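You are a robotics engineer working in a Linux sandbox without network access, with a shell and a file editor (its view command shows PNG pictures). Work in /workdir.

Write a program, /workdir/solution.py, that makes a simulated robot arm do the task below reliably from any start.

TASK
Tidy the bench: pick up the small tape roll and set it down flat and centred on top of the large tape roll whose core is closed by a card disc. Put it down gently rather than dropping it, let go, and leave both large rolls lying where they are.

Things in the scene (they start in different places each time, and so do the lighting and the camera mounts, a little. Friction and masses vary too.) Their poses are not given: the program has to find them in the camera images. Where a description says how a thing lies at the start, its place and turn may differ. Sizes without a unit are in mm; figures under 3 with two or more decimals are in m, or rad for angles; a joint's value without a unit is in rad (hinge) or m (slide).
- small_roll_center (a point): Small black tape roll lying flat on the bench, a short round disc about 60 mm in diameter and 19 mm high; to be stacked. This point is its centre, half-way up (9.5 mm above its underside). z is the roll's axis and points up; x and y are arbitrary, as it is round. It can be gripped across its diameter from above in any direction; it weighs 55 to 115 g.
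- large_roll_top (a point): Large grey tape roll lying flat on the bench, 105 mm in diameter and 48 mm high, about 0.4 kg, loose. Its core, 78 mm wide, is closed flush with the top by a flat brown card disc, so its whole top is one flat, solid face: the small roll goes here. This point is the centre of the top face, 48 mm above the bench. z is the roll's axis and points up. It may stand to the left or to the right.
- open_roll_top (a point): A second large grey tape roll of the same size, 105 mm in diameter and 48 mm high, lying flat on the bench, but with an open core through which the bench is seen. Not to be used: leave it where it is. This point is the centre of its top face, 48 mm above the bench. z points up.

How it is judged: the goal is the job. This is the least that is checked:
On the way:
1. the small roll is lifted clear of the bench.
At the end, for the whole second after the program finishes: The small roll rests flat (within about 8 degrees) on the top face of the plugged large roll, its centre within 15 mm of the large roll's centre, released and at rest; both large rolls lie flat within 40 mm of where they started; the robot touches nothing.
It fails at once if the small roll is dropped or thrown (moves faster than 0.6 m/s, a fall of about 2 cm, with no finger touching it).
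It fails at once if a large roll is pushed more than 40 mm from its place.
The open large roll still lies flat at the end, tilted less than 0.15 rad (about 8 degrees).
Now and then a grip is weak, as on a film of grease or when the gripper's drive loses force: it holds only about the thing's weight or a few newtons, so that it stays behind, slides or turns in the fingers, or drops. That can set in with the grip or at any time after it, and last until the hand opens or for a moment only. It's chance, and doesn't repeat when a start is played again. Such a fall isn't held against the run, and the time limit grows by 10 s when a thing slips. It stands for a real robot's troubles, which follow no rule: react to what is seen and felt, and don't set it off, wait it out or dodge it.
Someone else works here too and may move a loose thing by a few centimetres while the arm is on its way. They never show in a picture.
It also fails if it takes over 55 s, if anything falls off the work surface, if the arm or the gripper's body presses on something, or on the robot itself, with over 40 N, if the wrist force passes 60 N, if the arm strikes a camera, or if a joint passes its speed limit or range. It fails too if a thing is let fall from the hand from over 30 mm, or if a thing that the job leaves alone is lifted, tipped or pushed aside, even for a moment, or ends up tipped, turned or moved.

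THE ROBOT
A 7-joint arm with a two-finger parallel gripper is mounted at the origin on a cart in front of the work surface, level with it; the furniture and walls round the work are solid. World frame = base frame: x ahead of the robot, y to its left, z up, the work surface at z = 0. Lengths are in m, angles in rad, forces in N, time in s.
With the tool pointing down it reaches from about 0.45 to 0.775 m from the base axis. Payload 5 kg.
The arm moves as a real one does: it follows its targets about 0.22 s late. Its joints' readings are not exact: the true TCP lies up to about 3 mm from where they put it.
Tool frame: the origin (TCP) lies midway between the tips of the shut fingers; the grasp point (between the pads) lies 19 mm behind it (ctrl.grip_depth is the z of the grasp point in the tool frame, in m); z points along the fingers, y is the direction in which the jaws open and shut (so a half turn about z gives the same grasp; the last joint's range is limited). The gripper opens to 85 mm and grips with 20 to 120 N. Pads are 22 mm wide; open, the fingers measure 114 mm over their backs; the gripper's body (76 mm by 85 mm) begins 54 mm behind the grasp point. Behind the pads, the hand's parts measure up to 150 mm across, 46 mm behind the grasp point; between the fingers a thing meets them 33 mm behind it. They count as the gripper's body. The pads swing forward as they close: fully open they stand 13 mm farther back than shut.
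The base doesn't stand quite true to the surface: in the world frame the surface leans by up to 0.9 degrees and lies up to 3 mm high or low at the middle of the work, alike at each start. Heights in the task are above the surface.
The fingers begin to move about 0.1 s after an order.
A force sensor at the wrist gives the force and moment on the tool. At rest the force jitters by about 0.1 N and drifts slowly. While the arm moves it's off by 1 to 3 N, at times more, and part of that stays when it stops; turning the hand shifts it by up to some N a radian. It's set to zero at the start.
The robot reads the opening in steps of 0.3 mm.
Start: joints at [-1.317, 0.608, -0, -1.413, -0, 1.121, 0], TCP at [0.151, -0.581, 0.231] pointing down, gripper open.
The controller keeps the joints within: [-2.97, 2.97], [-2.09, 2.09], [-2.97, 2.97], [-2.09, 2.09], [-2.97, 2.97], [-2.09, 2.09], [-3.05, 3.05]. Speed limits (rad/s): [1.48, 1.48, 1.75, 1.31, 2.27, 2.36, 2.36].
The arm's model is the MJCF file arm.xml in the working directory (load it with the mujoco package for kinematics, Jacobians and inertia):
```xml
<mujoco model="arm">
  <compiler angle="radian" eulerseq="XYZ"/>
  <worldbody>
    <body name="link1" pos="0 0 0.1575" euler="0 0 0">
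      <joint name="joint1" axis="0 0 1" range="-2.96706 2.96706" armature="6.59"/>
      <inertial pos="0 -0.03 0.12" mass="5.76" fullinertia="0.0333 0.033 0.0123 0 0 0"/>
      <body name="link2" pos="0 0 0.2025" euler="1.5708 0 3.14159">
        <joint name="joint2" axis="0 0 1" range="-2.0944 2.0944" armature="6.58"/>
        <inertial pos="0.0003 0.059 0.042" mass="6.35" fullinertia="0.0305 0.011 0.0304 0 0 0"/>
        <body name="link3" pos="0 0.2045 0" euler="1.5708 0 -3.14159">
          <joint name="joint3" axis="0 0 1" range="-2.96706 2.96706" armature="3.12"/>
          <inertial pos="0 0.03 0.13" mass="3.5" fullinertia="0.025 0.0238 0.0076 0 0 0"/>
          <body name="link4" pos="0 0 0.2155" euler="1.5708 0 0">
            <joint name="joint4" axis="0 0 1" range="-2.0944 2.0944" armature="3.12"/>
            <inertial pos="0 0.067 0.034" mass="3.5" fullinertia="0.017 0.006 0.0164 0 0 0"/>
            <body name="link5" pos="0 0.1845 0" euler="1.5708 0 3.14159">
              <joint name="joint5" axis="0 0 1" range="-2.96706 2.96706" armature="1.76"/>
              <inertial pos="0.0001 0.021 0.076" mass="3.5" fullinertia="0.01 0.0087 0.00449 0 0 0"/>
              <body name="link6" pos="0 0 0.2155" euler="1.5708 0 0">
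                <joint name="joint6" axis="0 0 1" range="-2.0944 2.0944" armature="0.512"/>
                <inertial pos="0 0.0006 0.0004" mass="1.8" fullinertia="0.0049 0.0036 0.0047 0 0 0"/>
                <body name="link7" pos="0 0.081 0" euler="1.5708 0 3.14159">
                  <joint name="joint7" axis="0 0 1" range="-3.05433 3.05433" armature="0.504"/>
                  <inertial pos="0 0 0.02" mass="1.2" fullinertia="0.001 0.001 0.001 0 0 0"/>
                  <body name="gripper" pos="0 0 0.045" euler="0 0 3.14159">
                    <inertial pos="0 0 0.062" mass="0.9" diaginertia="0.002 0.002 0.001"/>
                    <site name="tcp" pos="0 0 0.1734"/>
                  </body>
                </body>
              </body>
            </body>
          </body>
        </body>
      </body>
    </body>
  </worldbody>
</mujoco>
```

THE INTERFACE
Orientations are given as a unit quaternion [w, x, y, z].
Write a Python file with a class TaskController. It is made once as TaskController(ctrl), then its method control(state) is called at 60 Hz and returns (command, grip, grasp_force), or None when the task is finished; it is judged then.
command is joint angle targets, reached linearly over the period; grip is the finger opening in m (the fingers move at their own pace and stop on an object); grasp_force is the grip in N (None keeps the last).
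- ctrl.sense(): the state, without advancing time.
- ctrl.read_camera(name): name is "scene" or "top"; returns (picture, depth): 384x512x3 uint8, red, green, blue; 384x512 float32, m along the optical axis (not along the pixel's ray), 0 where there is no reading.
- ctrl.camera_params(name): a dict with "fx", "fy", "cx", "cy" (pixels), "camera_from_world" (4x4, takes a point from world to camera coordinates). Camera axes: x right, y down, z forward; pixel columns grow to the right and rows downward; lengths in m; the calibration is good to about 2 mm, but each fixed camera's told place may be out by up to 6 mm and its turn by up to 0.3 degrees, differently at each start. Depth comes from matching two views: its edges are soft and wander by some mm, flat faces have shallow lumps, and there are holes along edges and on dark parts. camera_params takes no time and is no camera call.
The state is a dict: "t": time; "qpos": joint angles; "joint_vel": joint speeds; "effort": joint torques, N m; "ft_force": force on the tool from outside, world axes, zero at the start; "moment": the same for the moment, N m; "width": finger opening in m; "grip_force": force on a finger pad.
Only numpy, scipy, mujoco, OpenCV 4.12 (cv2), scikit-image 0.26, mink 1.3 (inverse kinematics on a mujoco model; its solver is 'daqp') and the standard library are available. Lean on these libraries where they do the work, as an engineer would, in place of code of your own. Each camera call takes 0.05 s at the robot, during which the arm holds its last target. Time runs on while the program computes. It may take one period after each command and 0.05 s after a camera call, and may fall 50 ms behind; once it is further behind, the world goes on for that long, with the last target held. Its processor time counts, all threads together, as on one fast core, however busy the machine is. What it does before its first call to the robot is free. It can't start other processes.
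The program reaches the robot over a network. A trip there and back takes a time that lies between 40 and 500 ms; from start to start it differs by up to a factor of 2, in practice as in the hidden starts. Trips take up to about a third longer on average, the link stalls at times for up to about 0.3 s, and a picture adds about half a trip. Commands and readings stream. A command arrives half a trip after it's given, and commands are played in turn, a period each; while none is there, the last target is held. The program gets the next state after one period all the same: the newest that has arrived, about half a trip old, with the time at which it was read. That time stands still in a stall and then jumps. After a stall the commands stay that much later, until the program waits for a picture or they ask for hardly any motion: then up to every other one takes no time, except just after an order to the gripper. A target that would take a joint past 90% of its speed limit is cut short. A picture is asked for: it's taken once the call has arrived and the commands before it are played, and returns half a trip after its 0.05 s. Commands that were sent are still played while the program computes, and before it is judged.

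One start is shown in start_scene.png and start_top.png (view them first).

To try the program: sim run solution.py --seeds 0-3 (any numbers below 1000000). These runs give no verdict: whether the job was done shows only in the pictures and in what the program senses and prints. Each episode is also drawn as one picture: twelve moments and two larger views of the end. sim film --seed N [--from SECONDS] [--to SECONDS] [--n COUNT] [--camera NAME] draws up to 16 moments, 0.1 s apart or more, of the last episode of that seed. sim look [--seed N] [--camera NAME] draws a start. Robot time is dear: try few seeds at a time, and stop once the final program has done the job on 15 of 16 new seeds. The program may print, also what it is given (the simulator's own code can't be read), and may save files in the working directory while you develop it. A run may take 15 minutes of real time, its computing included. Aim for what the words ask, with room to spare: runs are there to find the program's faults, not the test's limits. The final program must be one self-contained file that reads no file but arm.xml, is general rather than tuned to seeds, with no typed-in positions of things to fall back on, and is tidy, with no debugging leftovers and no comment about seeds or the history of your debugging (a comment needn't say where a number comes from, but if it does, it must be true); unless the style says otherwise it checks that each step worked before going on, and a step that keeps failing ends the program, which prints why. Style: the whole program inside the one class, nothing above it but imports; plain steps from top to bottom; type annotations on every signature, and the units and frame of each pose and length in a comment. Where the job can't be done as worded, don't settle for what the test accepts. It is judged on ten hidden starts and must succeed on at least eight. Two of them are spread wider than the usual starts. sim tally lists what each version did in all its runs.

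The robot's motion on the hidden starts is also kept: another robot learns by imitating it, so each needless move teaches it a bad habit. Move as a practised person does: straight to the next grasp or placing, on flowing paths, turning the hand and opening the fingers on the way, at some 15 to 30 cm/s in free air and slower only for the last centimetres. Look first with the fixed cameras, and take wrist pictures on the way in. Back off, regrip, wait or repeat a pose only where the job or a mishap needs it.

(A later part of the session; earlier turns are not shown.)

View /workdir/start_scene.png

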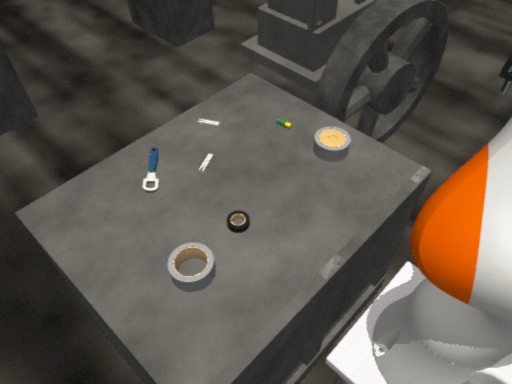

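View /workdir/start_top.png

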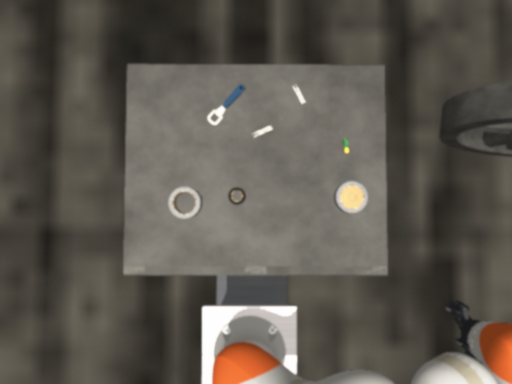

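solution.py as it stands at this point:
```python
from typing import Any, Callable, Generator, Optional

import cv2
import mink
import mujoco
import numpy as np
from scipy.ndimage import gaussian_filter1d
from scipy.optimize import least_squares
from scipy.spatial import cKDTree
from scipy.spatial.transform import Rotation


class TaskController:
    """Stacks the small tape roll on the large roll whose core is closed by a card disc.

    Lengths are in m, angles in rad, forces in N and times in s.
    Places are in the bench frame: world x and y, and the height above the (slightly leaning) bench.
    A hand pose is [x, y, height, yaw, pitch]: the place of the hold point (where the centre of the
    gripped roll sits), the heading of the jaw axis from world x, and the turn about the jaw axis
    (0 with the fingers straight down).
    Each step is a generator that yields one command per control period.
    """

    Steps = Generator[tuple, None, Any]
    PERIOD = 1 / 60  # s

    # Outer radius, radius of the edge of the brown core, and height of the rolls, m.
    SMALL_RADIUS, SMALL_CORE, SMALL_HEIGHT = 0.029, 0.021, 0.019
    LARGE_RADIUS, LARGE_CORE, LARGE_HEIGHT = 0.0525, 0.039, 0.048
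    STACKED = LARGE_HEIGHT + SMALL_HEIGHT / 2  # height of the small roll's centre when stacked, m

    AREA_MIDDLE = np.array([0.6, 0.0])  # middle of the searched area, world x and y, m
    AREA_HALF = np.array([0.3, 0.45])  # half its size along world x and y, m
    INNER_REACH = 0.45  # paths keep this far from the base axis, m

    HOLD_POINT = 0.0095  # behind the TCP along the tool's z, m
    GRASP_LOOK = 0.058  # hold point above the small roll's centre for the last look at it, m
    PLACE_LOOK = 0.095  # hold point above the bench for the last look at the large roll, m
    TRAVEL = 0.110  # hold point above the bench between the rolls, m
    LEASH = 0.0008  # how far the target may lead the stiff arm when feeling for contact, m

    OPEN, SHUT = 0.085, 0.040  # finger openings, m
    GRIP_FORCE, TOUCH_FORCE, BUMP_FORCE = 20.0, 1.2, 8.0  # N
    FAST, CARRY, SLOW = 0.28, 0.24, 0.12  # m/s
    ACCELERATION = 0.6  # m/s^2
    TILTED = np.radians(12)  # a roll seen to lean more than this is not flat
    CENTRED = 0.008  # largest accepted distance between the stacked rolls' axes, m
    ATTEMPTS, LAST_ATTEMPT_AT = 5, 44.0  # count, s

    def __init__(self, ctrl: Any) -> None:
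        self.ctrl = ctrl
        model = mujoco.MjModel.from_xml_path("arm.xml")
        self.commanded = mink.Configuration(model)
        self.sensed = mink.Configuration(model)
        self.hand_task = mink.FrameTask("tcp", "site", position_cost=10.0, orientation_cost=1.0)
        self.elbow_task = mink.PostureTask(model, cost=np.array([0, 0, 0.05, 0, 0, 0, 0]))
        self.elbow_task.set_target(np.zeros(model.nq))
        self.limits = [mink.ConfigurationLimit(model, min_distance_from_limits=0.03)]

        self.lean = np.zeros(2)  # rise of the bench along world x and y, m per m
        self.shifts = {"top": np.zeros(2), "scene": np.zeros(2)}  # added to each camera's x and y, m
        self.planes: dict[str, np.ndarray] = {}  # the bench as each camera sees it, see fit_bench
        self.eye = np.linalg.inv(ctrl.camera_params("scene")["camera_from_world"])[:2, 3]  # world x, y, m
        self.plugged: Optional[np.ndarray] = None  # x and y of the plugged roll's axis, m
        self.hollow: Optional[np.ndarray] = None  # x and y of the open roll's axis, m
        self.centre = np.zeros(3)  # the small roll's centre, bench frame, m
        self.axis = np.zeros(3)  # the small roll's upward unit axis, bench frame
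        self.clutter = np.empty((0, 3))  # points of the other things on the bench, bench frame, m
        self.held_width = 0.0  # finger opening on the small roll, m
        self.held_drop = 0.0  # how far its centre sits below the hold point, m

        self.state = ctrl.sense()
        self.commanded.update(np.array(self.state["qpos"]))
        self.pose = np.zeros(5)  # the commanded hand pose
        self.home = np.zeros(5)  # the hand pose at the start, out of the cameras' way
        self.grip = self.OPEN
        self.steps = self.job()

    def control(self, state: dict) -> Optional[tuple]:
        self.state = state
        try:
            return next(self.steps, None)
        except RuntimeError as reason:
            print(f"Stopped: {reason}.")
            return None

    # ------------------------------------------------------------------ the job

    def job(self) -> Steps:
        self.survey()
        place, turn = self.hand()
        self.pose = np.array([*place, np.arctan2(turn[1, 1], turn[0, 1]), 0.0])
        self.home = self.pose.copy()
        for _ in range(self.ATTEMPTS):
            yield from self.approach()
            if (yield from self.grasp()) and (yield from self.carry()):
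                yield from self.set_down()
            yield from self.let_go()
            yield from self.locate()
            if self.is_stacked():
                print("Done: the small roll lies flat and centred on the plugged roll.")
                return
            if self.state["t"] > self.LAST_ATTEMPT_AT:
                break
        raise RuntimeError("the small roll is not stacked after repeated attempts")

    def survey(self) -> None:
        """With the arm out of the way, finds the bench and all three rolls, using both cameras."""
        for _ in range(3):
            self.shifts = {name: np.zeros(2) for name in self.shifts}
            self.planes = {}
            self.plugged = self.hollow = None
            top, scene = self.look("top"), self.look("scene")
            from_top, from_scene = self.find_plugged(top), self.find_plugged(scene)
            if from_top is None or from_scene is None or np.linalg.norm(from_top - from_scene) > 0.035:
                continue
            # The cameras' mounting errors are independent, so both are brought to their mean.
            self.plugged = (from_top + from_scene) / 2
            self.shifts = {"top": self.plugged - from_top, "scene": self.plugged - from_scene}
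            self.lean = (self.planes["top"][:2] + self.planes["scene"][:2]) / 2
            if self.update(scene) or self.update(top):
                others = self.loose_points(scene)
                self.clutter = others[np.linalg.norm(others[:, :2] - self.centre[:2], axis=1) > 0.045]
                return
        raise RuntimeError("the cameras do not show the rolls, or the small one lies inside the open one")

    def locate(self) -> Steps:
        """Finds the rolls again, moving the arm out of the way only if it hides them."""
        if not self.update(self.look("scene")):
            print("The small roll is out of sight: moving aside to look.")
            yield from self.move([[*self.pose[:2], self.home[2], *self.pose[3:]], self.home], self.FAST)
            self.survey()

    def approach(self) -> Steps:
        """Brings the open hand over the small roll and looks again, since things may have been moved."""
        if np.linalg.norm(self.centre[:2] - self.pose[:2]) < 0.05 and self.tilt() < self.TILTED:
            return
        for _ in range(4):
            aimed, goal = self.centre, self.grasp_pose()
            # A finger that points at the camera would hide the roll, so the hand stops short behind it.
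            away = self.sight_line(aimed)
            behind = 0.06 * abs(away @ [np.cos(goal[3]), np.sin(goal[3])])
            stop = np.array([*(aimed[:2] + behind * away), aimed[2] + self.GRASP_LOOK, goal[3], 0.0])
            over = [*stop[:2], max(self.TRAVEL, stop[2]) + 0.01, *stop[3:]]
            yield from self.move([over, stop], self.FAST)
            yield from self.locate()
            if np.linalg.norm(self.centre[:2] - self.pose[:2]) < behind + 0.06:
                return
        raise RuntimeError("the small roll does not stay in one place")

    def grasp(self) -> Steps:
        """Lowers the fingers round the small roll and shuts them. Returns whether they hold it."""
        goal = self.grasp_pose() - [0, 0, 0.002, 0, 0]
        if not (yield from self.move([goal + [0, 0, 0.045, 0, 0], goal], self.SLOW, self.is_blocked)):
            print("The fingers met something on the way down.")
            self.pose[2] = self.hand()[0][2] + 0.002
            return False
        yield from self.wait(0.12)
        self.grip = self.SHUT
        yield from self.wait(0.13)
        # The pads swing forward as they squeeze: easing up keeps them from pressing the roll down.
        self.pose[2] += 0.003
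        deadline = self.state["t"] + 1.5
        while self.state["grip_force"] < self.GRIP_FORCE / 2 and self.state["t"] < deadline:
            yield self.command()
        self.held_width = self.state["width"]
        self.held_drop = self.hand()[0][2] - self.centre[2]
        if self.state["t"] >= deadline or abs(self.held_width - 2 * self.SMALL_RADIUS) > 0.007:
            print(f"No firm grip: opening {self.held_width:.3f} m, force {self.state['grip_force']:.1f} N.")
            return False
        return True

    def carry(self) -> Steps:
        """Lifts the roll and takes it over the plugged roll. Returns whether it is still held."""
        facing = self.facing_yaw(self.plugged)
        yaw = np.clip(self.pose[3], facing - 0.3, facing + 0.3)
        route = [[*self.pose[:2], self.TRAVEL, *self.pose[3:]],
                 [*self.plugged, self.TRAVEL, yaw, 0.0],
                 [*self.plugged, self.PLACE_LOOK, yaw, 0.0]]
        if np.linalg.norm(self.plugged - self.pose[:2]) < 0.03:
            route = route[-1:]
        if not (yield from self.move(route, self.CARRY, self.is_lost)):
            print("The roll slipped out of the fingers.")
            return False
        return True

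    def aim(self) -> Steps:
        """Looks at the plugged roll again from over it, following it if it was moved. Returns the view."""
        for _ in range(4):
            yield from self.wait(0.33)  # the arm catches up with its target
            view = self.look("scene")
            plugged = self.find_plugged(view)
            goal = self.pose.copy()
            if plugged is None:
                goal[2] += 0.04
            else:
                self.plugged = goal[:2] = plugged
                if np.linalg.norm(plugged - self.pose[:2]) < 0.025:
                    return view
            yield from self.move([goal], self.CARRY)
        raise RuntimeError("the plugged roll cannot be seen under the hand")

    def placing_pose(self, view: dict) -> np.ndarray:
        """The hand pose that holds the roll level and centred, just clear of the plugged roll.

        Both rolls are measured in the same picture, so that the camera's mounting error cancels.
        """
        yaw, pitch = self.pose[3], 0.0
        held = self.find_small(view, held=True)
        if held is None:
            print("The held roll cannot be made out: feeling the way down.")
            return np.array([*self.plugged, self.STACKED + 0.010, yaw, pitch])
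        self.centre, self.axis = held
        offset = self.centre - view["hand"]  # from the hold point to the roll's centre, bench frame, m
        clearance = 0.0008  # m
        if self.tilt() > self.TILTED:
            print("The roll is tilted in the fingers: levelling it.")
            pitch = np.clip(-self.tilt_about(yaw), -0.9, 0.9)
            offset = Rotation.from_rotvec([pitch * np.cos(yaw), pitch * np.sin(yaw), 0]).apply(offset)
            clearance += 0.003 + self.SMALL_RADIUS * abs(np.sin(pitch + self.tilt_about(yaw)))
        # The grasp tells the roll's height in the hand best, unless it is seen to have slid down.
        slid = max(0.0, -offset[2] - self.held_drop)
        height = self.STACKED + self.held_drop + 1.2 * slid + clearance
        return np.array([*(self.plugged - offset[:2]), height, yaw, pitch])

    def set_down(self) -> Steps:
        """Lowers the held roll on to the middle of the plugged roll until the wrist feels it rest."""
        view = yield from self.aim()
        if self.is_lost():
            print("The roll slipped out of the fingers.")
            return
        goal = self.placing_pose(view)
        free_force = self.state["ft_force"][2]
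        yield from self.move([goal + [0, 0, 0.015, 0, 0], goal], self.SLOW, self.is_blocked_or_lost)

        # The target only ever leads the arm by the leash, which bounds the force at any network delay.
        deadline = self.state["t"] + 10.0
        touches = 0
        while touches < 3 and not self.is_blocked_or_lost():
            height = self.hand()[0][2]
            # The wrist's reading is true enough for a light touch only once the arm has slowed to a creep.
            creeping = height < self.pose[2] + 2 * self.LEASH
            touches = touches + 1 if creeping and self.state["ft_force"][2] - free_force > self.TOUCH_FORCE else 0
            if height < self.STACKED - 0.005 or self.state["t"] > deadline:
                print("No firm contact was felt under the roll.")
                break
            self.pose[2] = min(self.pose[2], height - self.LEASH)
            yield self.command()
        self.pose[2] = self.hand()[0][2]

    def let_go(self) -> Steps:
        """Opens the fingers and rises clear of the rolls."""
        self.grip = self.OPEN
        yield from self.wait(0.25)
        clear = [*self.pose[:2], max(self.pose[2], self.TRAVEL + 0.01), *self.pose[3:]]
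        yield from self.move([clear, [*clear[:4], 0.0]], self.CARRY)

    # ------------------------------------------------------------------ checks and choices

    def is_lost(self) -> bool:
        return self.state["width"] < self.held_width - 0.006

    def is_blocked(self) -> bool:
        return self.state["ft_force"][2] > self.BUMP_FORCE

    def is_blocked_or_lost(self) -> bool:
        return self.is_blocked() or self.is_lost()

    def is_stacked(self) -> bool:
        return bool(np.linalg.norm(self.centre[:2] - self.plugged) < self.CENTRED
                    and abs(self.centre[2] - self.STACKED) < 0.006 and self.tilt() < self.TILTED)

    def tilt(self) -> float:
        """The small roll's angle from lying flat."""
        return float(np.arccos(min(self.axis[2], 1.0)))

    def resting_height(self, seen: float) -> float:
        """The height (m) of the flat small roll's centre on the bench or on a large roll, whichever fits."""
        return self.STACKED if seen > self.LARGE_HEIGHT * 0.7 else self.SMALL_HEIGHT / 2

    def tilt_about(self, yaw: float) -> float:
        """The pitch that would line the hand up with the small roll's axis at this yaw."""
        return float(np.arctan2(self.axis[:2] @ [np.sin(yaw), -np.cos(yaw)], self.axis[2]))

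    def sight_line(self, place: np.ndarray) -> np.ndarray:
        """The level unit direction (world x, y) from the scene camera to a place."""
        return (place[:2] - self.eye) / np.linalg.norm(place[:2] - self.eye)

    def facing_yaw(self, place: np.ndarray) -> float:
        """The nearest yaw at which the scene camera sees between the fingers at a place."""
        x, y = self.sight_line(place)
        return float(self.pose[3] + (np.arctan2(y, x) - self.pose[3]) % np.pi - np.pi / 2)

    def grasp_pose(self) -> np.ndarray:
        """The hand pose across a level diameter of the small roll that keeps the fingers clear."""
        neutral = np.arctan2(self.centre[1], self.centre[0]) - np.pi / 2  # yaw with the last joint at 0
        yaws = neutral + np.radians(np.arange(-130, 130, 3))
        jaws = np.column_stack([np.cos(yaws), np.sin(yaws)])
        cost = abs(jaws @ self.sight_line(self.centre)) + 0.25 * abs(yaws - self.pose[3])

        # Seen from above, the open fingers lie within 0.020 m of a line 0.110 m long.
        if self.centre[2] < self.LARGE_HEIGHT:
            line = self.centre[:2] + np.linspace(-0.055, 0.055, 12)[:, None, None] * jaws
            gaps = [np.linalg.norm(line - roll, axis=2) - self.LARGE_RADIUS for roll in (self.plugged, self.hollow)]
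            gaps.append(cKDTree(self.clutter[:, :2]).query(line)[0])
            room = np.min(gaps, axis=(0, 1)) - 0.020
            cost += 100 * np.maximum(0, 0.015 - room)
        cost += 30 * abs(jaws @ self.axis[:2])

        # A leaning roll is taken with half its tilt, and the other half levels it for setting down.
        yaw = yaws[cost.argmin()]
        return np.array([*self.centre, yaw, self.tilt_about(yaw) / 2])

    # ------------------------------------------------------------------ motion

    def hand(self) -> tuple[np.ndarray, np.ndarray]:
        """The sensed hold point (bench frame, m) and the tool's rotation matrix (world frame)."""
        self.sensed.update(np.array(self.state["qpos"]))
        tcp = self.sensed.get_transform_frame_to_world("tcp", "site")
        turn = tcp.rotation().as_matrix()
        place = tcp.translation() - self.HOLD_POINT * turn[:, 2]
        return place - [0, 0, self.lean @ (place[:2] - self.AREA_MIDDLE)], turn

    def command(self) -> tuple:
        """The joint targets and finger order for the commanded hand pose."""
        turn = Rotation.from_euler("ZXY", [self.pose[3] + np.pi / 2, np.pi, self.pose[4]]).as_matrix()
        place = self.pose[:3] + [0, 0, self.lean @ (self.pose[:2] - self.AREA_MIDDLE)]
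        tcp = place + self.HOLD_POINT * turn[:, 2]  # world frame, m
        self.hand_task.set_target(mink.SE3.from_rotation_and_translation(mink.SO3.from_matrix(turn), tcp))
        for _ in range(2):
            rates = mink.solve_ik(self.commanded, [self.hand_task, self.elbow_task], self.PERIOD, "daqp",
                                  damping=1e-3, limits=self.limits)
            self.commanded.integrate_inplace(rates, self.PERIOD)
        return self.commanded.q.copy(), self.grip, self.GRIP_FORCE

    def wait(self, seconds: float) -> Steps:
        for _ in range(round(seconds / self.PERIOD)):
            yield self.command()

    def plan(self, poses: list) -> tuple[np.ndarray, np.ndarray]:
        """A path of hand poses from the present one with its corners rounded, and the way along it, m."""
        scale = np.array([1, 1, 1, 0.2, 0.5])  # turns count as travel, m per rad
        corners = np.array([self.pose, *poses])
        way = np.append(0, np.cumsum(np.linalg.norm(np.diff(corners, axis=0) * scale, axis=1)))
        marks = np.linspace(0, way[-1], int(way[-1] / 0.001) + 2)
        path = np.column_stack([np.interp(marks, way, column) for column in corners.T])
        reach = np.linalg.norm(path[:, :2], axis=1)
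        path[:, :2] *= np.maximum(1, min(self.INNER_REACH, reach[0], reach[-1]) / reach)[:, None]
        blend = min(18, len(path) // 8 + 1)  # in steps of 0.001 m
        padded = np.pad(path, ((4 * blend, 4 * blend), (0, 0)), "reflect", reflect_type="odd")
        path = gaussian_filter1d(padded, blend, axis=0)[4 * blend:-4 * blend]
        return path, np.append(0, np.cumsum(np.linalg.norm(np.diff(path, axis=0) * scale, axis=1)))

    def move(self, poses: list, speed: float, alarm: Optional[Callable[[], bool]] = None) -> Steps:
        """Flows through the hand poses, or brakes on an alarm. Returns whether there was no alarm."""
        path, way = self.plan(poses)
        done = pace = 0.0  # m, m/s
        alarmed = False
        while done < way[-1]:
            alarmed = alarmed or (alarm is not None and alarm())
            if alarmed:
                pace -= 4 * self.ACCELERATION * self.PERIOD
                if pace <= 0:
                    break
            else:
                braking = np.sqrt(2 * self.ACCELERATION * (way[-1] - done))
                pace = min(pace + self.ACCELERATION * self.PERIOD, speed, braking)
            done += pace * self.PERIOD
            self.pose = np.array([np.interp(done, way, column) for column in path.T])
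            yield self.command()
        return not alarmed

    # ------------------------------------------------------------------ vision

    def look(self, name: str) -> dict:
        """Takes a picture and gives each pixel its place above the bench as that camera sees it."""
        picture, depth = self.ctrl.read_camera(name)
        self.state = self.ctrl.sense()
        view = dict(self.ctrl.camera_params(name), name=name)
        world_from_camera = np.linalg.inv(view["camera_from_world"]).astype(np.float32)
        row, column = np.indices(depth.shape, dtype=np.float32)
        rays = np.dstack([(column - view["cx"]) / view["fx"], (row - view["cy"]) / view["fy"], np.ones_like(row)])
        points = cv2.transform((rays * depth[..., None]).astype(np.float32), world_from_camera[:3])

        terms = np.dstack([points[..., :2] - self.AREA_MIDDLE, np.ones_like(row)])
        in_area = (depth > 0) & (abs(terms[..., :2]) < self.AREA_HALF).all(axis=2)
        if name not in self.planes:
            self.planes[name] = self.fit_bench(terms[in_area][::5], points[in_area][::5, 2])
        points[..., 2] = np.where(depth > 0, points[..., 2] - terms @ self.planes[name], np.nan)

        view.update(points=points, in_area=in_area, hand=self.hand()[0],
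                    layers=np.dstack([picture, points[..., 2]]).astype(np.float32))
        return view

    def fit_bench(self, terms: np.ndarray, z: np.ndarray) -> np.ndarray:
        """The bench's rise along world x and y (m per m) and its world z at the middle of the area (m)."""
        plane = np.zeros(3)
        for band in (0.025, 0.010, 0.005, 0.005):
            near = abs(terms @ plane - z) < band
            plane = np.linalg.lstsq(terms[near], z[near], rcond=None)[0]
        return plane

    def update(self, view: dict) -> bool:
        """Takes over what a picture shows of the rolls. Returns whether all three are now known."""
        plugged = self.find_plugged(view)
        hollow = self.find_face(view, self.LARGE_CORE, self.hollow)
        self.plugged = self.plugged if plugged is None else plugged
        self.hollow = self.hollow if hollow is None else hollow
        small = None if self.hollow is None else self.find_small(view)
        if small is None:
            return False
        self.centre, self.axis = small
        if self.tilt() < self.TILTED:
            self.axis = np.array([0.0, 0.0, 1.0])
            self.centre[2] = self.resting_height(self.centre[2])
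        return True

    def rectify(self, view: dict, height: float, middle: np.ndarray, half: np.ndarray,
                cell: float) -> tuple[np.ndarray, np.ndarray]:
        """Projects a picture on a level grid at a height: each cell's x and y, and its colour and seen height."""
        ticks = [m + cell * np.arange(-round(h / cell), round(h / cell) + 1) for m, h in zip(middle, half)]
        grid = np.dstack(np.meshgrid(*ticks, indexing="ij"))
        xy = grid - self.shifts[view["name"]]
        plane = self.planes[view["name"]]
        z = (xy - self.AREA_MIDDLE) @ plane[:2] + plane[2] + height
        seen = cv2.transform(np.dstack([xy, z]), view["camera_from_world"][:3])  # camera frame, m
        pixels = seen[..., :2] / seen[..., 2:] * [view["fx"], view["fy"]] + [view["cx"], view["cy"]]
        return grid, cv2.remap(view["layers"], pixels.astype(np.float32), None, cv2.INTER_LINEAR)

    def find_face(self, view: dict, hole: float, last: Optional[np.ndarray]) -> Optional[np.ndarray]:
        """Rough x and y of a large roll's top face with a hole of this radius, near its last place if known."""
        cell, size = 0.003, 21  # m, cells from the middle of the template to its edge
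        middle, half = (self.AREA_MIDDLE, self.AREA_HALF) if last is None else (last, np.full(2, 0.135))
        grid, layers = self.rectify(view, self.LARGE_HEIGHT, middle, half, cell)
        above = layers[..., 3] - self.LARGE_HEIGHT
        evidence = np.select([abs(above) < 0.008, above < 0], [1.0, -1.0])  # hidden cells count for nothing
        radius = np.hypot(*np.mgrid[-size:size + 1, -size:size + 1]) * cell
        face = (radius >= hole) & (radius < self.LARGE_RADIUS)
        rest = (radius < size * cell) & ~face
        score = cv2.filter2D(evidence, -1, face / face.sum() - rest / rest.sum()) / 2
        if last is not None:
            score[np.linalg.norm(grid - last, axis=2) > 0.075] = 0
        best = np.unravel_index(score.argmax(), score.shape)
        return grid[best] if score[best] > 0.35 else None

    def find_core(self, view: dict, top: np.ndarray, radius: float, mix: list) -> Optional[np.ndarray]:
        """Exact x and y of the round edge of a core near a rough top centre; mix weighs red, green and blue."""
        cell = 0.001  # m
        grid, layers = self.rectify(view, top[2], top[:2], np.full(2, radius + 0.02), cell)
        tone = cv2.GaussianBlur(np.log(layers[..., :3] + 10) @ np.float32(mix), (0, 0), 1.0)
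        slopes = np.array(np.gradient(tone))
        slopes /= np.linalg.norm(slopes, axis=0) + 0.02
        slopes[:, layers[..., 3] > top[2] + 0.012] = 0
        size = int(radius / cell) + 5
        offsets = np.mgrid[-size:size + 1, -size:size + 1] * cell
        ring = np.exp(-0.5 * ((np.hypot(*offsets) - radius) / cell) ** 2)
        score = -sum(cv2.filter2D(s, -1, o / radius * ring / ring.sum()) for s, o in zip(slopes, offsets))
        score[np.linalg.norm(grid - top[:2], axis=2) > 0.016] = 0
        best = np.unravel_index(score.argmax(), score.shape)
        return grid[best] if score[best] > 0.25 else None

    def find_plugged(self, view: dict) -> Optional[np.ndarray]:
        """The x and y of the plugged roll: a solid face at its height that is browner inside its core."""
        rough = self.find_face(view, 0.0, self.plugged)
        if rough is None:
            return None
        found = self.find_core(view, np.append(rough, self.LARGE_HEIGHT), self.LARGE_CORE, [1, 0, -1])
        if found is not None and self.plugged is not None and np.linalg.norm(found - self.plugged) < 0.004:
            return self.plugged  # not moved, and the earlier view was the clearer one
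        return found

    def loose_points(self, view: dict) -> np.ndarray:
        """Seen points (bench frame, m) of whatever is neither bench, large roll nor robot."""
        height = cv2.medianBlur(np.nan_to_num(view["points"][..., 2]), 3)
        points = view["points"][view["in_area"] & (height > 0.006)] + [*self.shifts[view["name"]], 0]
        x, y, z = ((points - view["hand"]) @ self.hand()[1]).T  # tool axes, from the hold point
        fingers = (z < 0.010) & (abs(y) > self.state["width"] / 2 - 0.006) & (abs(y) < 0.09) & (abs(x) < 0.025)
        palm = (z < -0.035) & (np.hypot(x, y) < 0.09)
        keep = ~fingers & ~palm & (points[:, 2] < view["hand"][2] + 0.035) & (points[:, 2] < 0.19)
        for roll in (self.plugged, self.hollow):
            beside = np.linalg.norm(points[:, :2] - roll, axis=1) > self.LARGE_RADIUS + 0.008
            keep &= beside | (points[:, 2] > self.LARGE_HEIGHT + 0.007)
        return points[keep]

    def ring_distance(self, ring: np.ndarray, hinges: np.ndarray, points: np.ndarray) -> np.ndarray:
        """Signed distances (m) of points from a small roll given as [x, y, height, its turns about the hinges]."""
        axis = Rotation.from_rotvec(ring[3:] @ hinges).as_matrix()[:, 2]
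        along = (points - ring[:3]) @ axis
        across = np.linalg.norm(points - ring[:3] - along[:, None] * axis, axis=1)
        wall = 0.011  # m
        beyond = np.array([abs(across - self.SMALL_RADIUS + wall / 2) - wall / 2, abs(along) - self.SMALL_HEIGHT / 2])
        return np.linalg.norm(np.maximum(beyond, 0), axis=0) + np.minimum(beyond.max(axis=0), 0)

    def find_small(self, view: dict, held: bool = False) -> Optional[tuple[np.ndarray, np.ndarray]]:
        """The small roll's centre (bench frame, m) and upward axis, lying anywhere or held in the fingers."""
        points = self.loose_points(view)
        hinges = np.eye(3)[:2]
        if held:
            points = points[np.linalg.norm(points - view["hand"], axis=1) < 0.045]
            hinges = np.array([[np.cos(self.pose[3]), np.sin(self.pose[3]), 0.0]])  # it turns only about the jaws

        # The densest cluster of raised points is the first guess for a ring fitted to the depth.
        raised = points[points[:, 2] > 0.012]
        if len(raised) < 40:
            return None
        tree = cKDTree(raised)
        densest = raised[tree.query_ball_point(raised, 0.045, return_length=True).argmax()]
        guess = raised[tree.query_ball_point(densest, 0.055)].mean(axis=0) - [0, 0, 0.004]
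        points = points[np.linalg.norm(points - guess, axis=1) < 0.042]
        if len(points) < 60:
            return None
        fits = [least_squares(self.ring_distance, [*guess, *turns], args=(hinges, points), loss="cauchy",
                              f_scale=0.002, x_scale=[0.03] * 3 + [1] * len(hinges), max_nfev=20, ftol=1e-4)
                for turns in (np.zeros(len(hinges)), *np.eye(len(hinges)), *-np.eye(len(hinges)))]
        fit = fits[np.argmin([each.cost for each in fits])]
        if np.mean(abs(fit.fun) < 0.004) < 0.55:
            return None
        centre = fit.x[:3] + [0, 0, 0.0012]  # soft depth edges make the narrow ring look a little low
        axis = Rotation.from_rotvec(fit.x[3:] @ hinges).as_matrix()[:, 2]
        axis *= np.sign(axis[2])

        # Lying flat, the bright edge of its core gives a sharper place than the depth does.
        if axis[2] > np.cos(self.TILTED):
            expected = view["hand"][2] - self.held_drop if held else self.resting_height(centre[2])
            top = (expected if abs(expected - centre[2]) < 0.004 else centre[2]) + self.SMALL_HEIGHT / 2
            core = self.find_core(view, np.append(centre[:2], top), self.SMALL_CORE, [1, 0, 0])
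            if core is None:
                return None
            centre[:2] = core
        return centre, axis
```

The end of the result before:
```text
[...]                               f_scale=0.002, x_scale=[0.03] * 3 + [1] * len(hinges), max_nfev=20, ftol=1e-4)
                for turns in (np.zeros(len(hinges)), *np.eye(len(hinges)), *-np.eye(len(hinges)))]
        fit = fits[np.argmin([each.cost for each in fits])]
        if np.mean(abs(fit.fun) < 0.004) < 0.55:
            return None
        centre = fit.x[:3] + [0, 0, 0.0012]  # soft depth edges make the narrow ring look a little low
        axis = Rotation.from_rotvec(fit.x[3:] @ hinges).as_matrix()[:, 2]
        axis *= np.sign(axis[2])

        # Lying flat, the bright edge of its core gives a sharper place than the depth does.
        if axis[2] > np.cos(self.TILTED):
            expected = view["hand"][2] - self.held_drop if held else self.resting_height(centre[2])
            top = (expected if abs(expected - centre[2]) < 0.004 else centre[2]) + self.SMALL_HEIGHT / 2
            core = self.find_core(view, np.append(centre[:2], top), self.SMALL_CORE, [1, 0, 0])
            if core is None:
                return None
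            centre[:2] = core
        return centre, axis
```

```bash
cd /workdir; python3 - <<'E'
s=open('solution.py').read()
def R(a,b):
    global s
    assert s.count(a)==1,a
    s=s.replace(a,b)
R("""            clearance += 0.003 + self.SMALL_RADIUS * abs(np.sin(pitch + self.tilt_about(yaw)))
""","""            clearance += 0.003
        # Any tilt left over, beyond the noise of the fit, brings one edge down early.
        clearance += self.SMALL_RADIUS * np.sin(max(0.0, abs(pitch + self.tilt_about(yaw)) - 0.08))
""")
R("""        self.held_width = 0.0""","""        self.in_sight = True  # whether the scene camera saw the small roll with the arm away
        self.held_width = 0.0""")
R("""            if self.update(scene) or self.update(top):
""","""            self.in_sight = self.update(scene)
            if self.in_sight or self.update(top):
""")
R("""            yield from self.locate()
            if np.linalg.norm(self.centre[:2] - self.pose[:2]) < behind""","""            if self.in_sight:
                yield from self.locate()
            if np.linalg.norm(self.centre[:2] - self.pose[:2]) < behind""")
R("""                self.plugged = goal[:2] = plugged
                if np.linalg.norm(plugged - self.pose[:2]) < 0.025:
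                    return view
""","""                self.plugged = plugged
                if np.linalg.norm(plugged - self.pose[:2]) < 0.025:
                    return view
                goal[:2] = plugged
""")
R("""                print("Done: the small roll lies flat and centred on the plugged roll.")
""","""                off_centre = np.linalg.norm(self.centre[:2] - self.plugged)  # m
                print(f"Done: the small roll lies flat on the plugged roll, {off_centre:.4f} m off centre.")
""")
R("""    def job(self) -> Steps:
""",'''    def job(self) -> Steps:
        """Look, pick, carry, set down, let go, check; a mishap starts over from where the roll then lies."""
''')
H="  # hand pose, bench frame, m and rad"
R("self.pose = np.zeros(5)  # the commanded hand pose","self.pose = np.zeros(5)  # the commanded hand pose, bench frame, m and rad")
R("# the hand pose at the start, out of the cameras' way","# the start pose, out of the cameras' way, bench frame, m and rad")
R("aimed, goal = self.centre, self.grasp_pose()\n","aimed, goal = self.centre, self.grasp_pose()  # a place and a hand pose, bench frame, m and rad\n")
R("np.sin(goal[3])])\n","np.sin(goal[3])])  # m\n")
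R("+ 0.01, *stop[3:]]\n","+ 0.01, *stop[3:]]  # both bench frame, m and rad\n")
R("- [0, 0, 0.002, 0, 0]\n","- [0, 0, 0.002, 0, 0]"+H+"\n")
R("*self.pose[3:]],\n                 [*self.plugged, self.TRAVEL","*self.pose[3:]],  # hand poses, bench frame, m and rad\n                 [*self.plugged, self.TRAVEL")
R("goal = self.pose.copy()\n","goal = self.pose.copy()"+H+"\n")
R("goal = self.placing_pose(view)\n","goal = self.placing_pose(view)"+H+"\n")
R("free_force = self.state[\"ft_force\"][2]\n","free_force = self.state[\"ft_force\"][2]  # upward, N\n")
R("self.TRAVEL + 0.01), *self.pose[3:]]\n","self.TRAVEL + 0.01), *self.pose[3:]]  # bench frame, m and rad\n")
R("-offset[2] - self.held_drop)\n","-offset[2] - self.held_drop)  # m\n")
R("1.2 * slid + clearance\n","1.2 * slid + clearance  # above the bench, m\n")
R("            height = self.hand()[0][2]\n","            height = self.hand()[0][2]  # above the bench, m\n")
R("axis=(0, 1)) - 0.020\n","axis=(0, 1)) - 0.020  # m\n")
R("world_from_camera[:3])\n","world_from_camera[:3])  # world frame, m\n")
open('solution.py','w').write(s)
E
awk 'length>120' solution.py; sim run solution.py --seeds 100-107
```

```text
seed 100: ran (11.31 s, 0.21 s of it while the program computed)
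  peaks (forces smoothed over 0.04 s; joint_speed as a share of its limit): {'wrist_N': 10.39, 'joint_speed': 0.38}
  printed:
    Done: the small roll lies flat on the plugged roll, 0.0007 m off centre.
seed 101: ran (13.62 s, 0.14 s of it while the program computed)
  peaks (forces smoothed over 0.04 s; joint_speed as a share of its limit): {'wrist_N': 11.35, 'joint_speed': 0.53}
  printed:
    Done: the small roll lies flat on the plugged roll, 0.0010 m off centre.
seed 102: ran (14.32 s, 0.09 s of it while the program computed)
  peaks (forces smoothed over 0.04 s; joint_speed as a share of its limit): {'wrist_N': 10.1, 'joint_speed': 0.46}; upsets: ['small_roll was moved 26 mm at 3.2 s']
  printed:
    Done: the small roll lies flat on the plugged roll, 0.0027 m off centre.
seed 103: ran (12.32 s, 0.18 s of it while the program computed)
  peaks (forces smoothed over 0.04 s; joint_speed as a share of its limit): {'wrist_N': 12.04, 'joint_speed': 0.43}; upsets: ['small_roll was moved 18 mm at 2.3 s']
  printed:
    Done: the small roll lies flat on the plugged roll, 0.0028 m off centre.
seed 104: ran (12.26 s, 0.13 s of it while the program computed)
  peaks (forces smoothed over 0.04 s; joint_speed as a share of its limit): {'wrist_N': 13.4, 'joint_speed': 0.41}
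  printed:
    Done: the small roll lies flat on the plugged roll, 0.0011 m off centre.
seed 105: ran (15.06 s, 0.19 s of it while the program computed)
  peaks (forces smoothed over 0.04 s; joint_speed as a share of its limit): {'wrist_N': 10.61, 'joint_speed': 0.41}; upsets: ['small_roll was moved 29 mm at 3.6 s']
  printed:
    Done: the small roll lies flat on the plugged roll, 0.0012 m off centre.
seed 106: ran (12.91 s, 0.2 s of it while the program computed)
  peaks (forces smoothed over 0.04 s; joint_speed as a share of its limit): {'wrist_N': 11.72, 'joint_speed': 0.44}
  printed:
    Done: the small roll lies flat on the plugged roll, 0.0007 m off centre.
seed 107: ran (12.94 s, 0.19 s of it while the program computed)
  peaks (forces smoothed over 0.04 s; joint_speed as a share of its limit): {'wrist_N': 15.72, 'joint_speed': 0.39}
  printed:
    Done: the small roll lies flat on the plugged roll, 0.0055 m off centre.
seed 100 drawn, picture: /workdir/pics/film_53_100.png
seed 101 drawn, picture: /workdir/pics/film_53_101.png
seed 102 drawn, picture: /workdir/pics/film_53_102.png
seed 103 drawn, picture: /workdir/pics/film_53_103.png
seed 104 drawn, picture: /workdir/pics/film_53_104.png
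seed 105 drawn, picture: /workdir/pics/film_53_105.png
seed 106 drawn, picture: /workdir/pics/film_53_106.png
seed 107 drawn, picture: /workdir/pics/film_53_107.png
8 run
```

```bash
cd /workdir; sim run solution.py --seeds 108-115; python3 - <<'E'
import cv2,glob,numpy as np
t=[]
for n in range(100,116):
    im=cv2.imread(sorted(glob.glob('pics/film_*_%d.png'%n))[-1]); c=cv2.convertScaleAbs(im[760:1090,660:1110],alpha=1.5)
    cv2.putText(c,str(n),(5,20),0,.7,(0,255,255),2); t.append(c)
cv2.imwrite('pics/ends.png',np.vstack([np.hstack(t[i:i+4]) for i in range(0,16,4)]))
E
sim tally | tail -8
```

View /workdir/pics/ends.png

```text
seed 108: ran (12.5 s, 0.08 s of it while the program computed)
  peaks (forces smoothed over 0.04 s; joint_speed as a share of its limit): {'wrist_N': 15.14, 'joint_speed': 0.39}; upsets: ['small_roll was moved 27 mm at 3.0 s']
  printed:
    Done: the small roll lies flat on the plugged roll, 0.0021 m off centre.
seed 109: ran (11.47 s, 0.13 s of it while the program computed)
  peaks (forces smoothed over 0.04 s; joint_speed as a share of its limit): {'wrist_N': 9.59, 'joint_speed': 0.69}
  printed:
    Done: the small roll lies flat on the plugged roll, 0.0021 m off centre.
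seed 110: ran (12.18 s, 0.2 s of it while the program computed)
  peaks (forces smoothed over 0.04 s; joint_speed as a share of its limit): {'wrist_N': 13.1, 'joint_speed': 0.43}
  printed:
    Done: the small roll lies flat on the plugged roll, 0.0004 m off centre.
seed 111: ran (12.32 s, 0.14 s of it while the program computed)
  peaks (forces smoothed over 0.04 s; joint_speed as a share of its limit): {'wrist_N': 9.42, 'joint_speed': 0.62}
  printed:
    Done: the small roll lies flat on the plugged roll, 0.0008 m off centre.
seed 112: ran (12.18 s, 0.08 s of it while the program computed)
  peaks (forces smoothed over 0.04 s; joint_speed as a share of its limit): {'wrist_N': 17.27, 'joint_speed': 0.47}
  printed:
    Done: the small roll lies flat on the plugged roll, 0.0022 m off centre.
seed 113: ran (11.45 s, 0.15 s of it while the program computed)
  peaks (forces smoothed over 0.04 s; joint_speed as a share of its limit): {'wrist_N': 4.86, 'joint_speed': 0.41}
  printed:
    Done: the small roll lies flat on the plugged roll, 0.0010 m off centre.
seed 114: ran (12.19 s, 0.13 s of it while the program computed)
  peaks (forces smoothed over 0.04 s; joint_speed as a share of its limit): {'wrist_N': 15.39, 'joint_speed': 0.38}
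  printed:
    Done: the small roll lies flat on the plugged roll, 0.0018 m off centre.
seed 115: ran (12.79 s, 0.13 s of it while the program computed)
  peaks (forces smoothed over 0.04 s; joint_speed as a share of its limit): {'wrist_N': 4.02, 'joint_speed': 0.38}
  printed:
    Done: the small roll lies flat on the plugged roll, 0.0031 m off centre.
seed 108 drawn, picture: /workdir/pics/film_61_108.png
seed 109 drawn, picture: /workdir/pics/film_61_109.png
seed 110 drawn, picture: /workdir/pics/film_61_110.png
seed 111 drawn, picture: /workdir/pics/film_61_111.png
seed 112 drawn, picture: /workdir/pics/film_61_112.png
seed 113 drawn, picture: /workdir/pics/film_61_113.png
seed 114 drawn, picture: /workdir/pics/film_61_114.png
seed 115 drawn, picture: /workdir/pics/film_61_115.png
8 run
version 3, dev/exp.py: 2 runs, on seeds 2-3; peak wrist force 54 N, highest fall 0 mm, largest shift of a thing to be left alone 0 mm
version 4, dev/wrap.py: 14 runs, on seeds 2-15; peak wrist force 35 N, highest fall 0 mm, largest shift of a thing to be left alone 0 mm
version 5, dev/inject.py: 3 runs, on seeds 16-18; peak wrist force 15 N, highest fall 21 mm, largest shift of a thing to be left alone 0 mm
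version 6, dev/inject.py: 2 runs, on seeds 1,17; peak wrist force 11 N, highest fall 6 mm, largest shift of a thing to be left alone 0 mm
version 7, dev/wrap.py: 8 runs, on seeds 20-27; peak wrist force 29 N, highest fall 0 mm, largest shift of a thing to be left alone 0 mm
version 8, dev/inject.py: 6 runs, on seeds 22-24,26; peak wrist force 28 N, highest fall 65 mm, largest shift of a thing to be left alone 0 mm
version 9, dev/inject.py: 2 runs, on seeds 1,5; peak wrist force 16 N, highest fall 2 mm, largest shift of a thing to be left alone 0 mm
version 10, solution.py as it stands: 16 runs, on seeds 100-115; peak wrist force 17 N, highest fall 0 mm, largest shift of a thing to be left alone 0 mm
```

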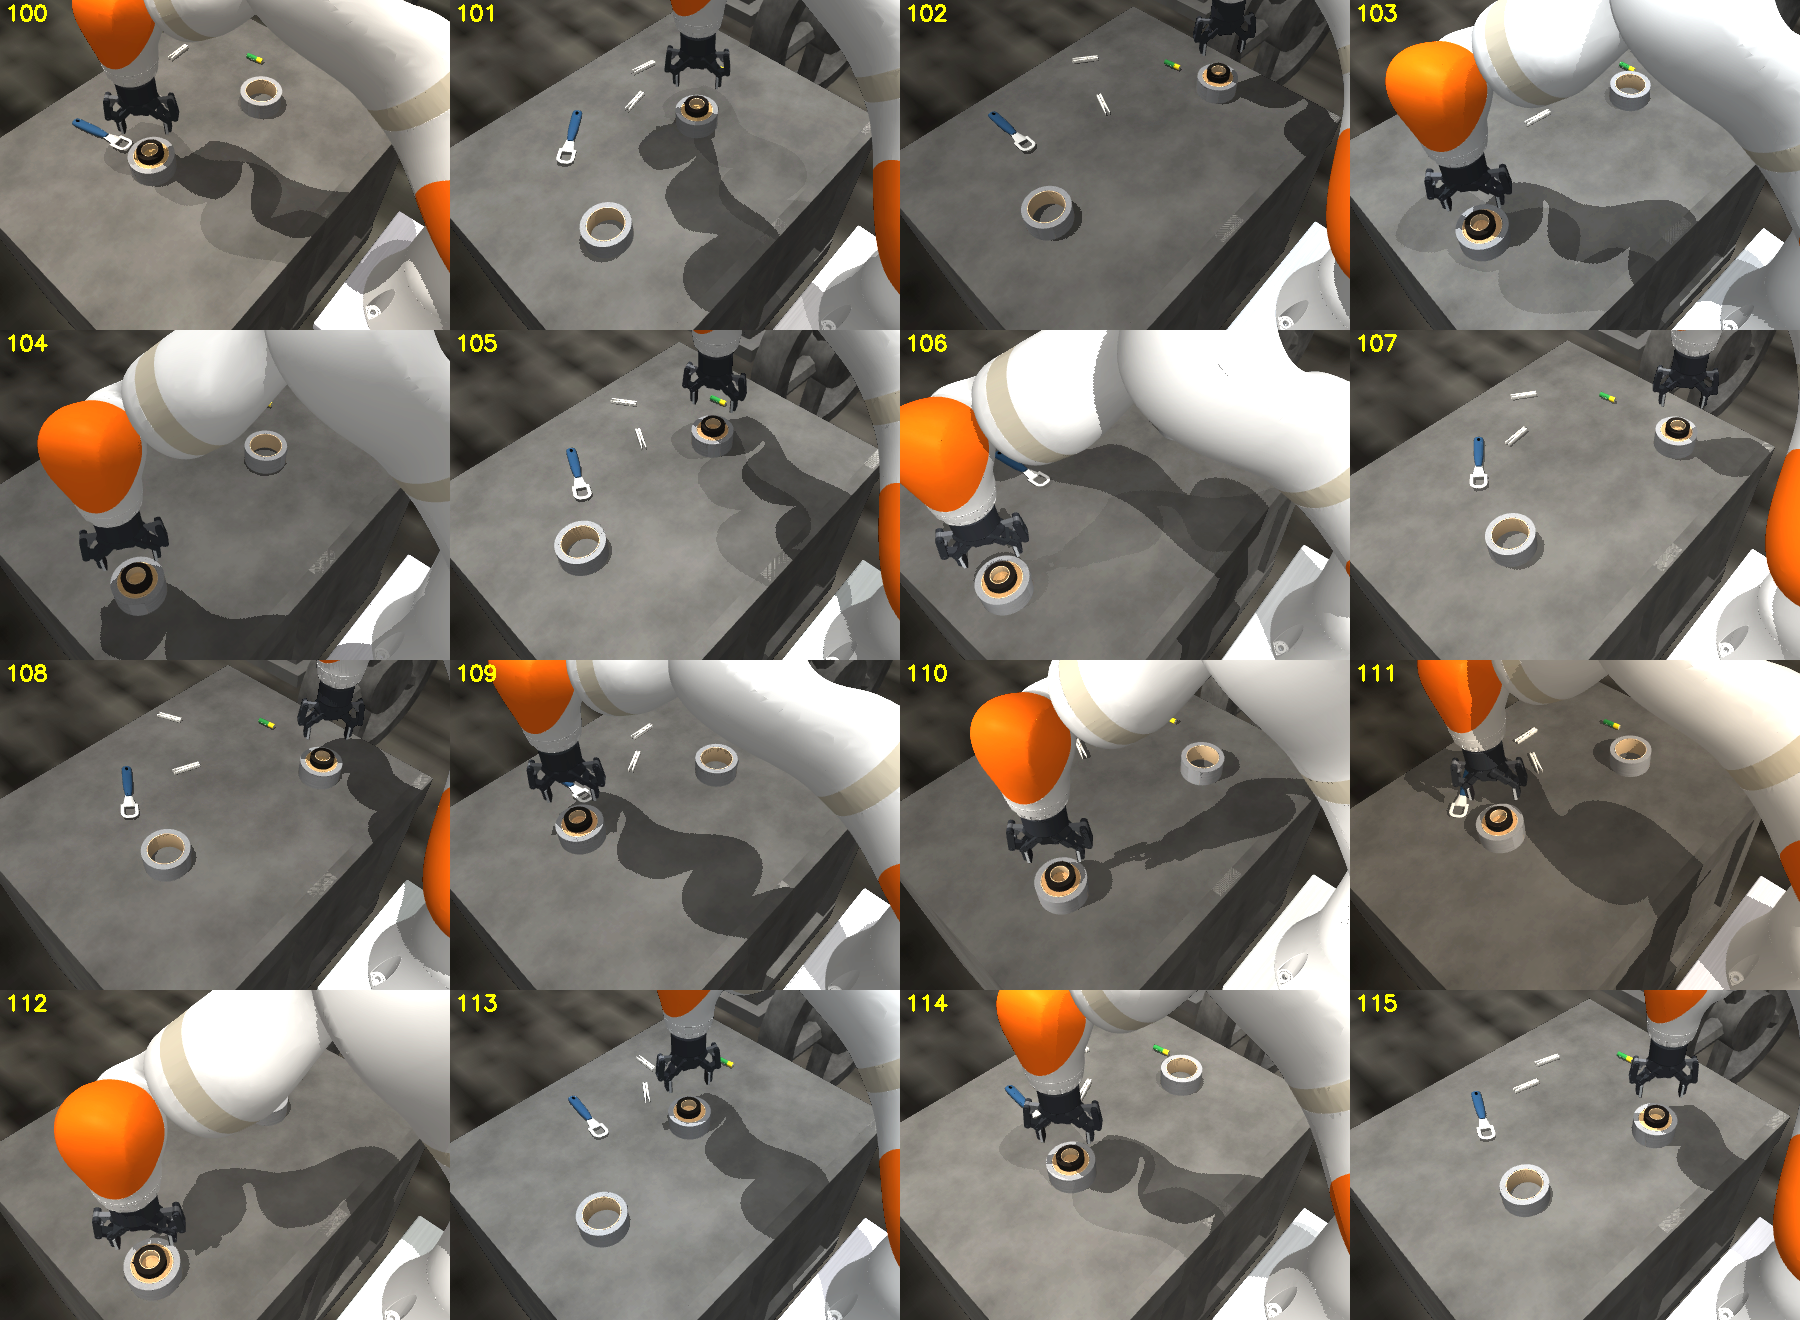

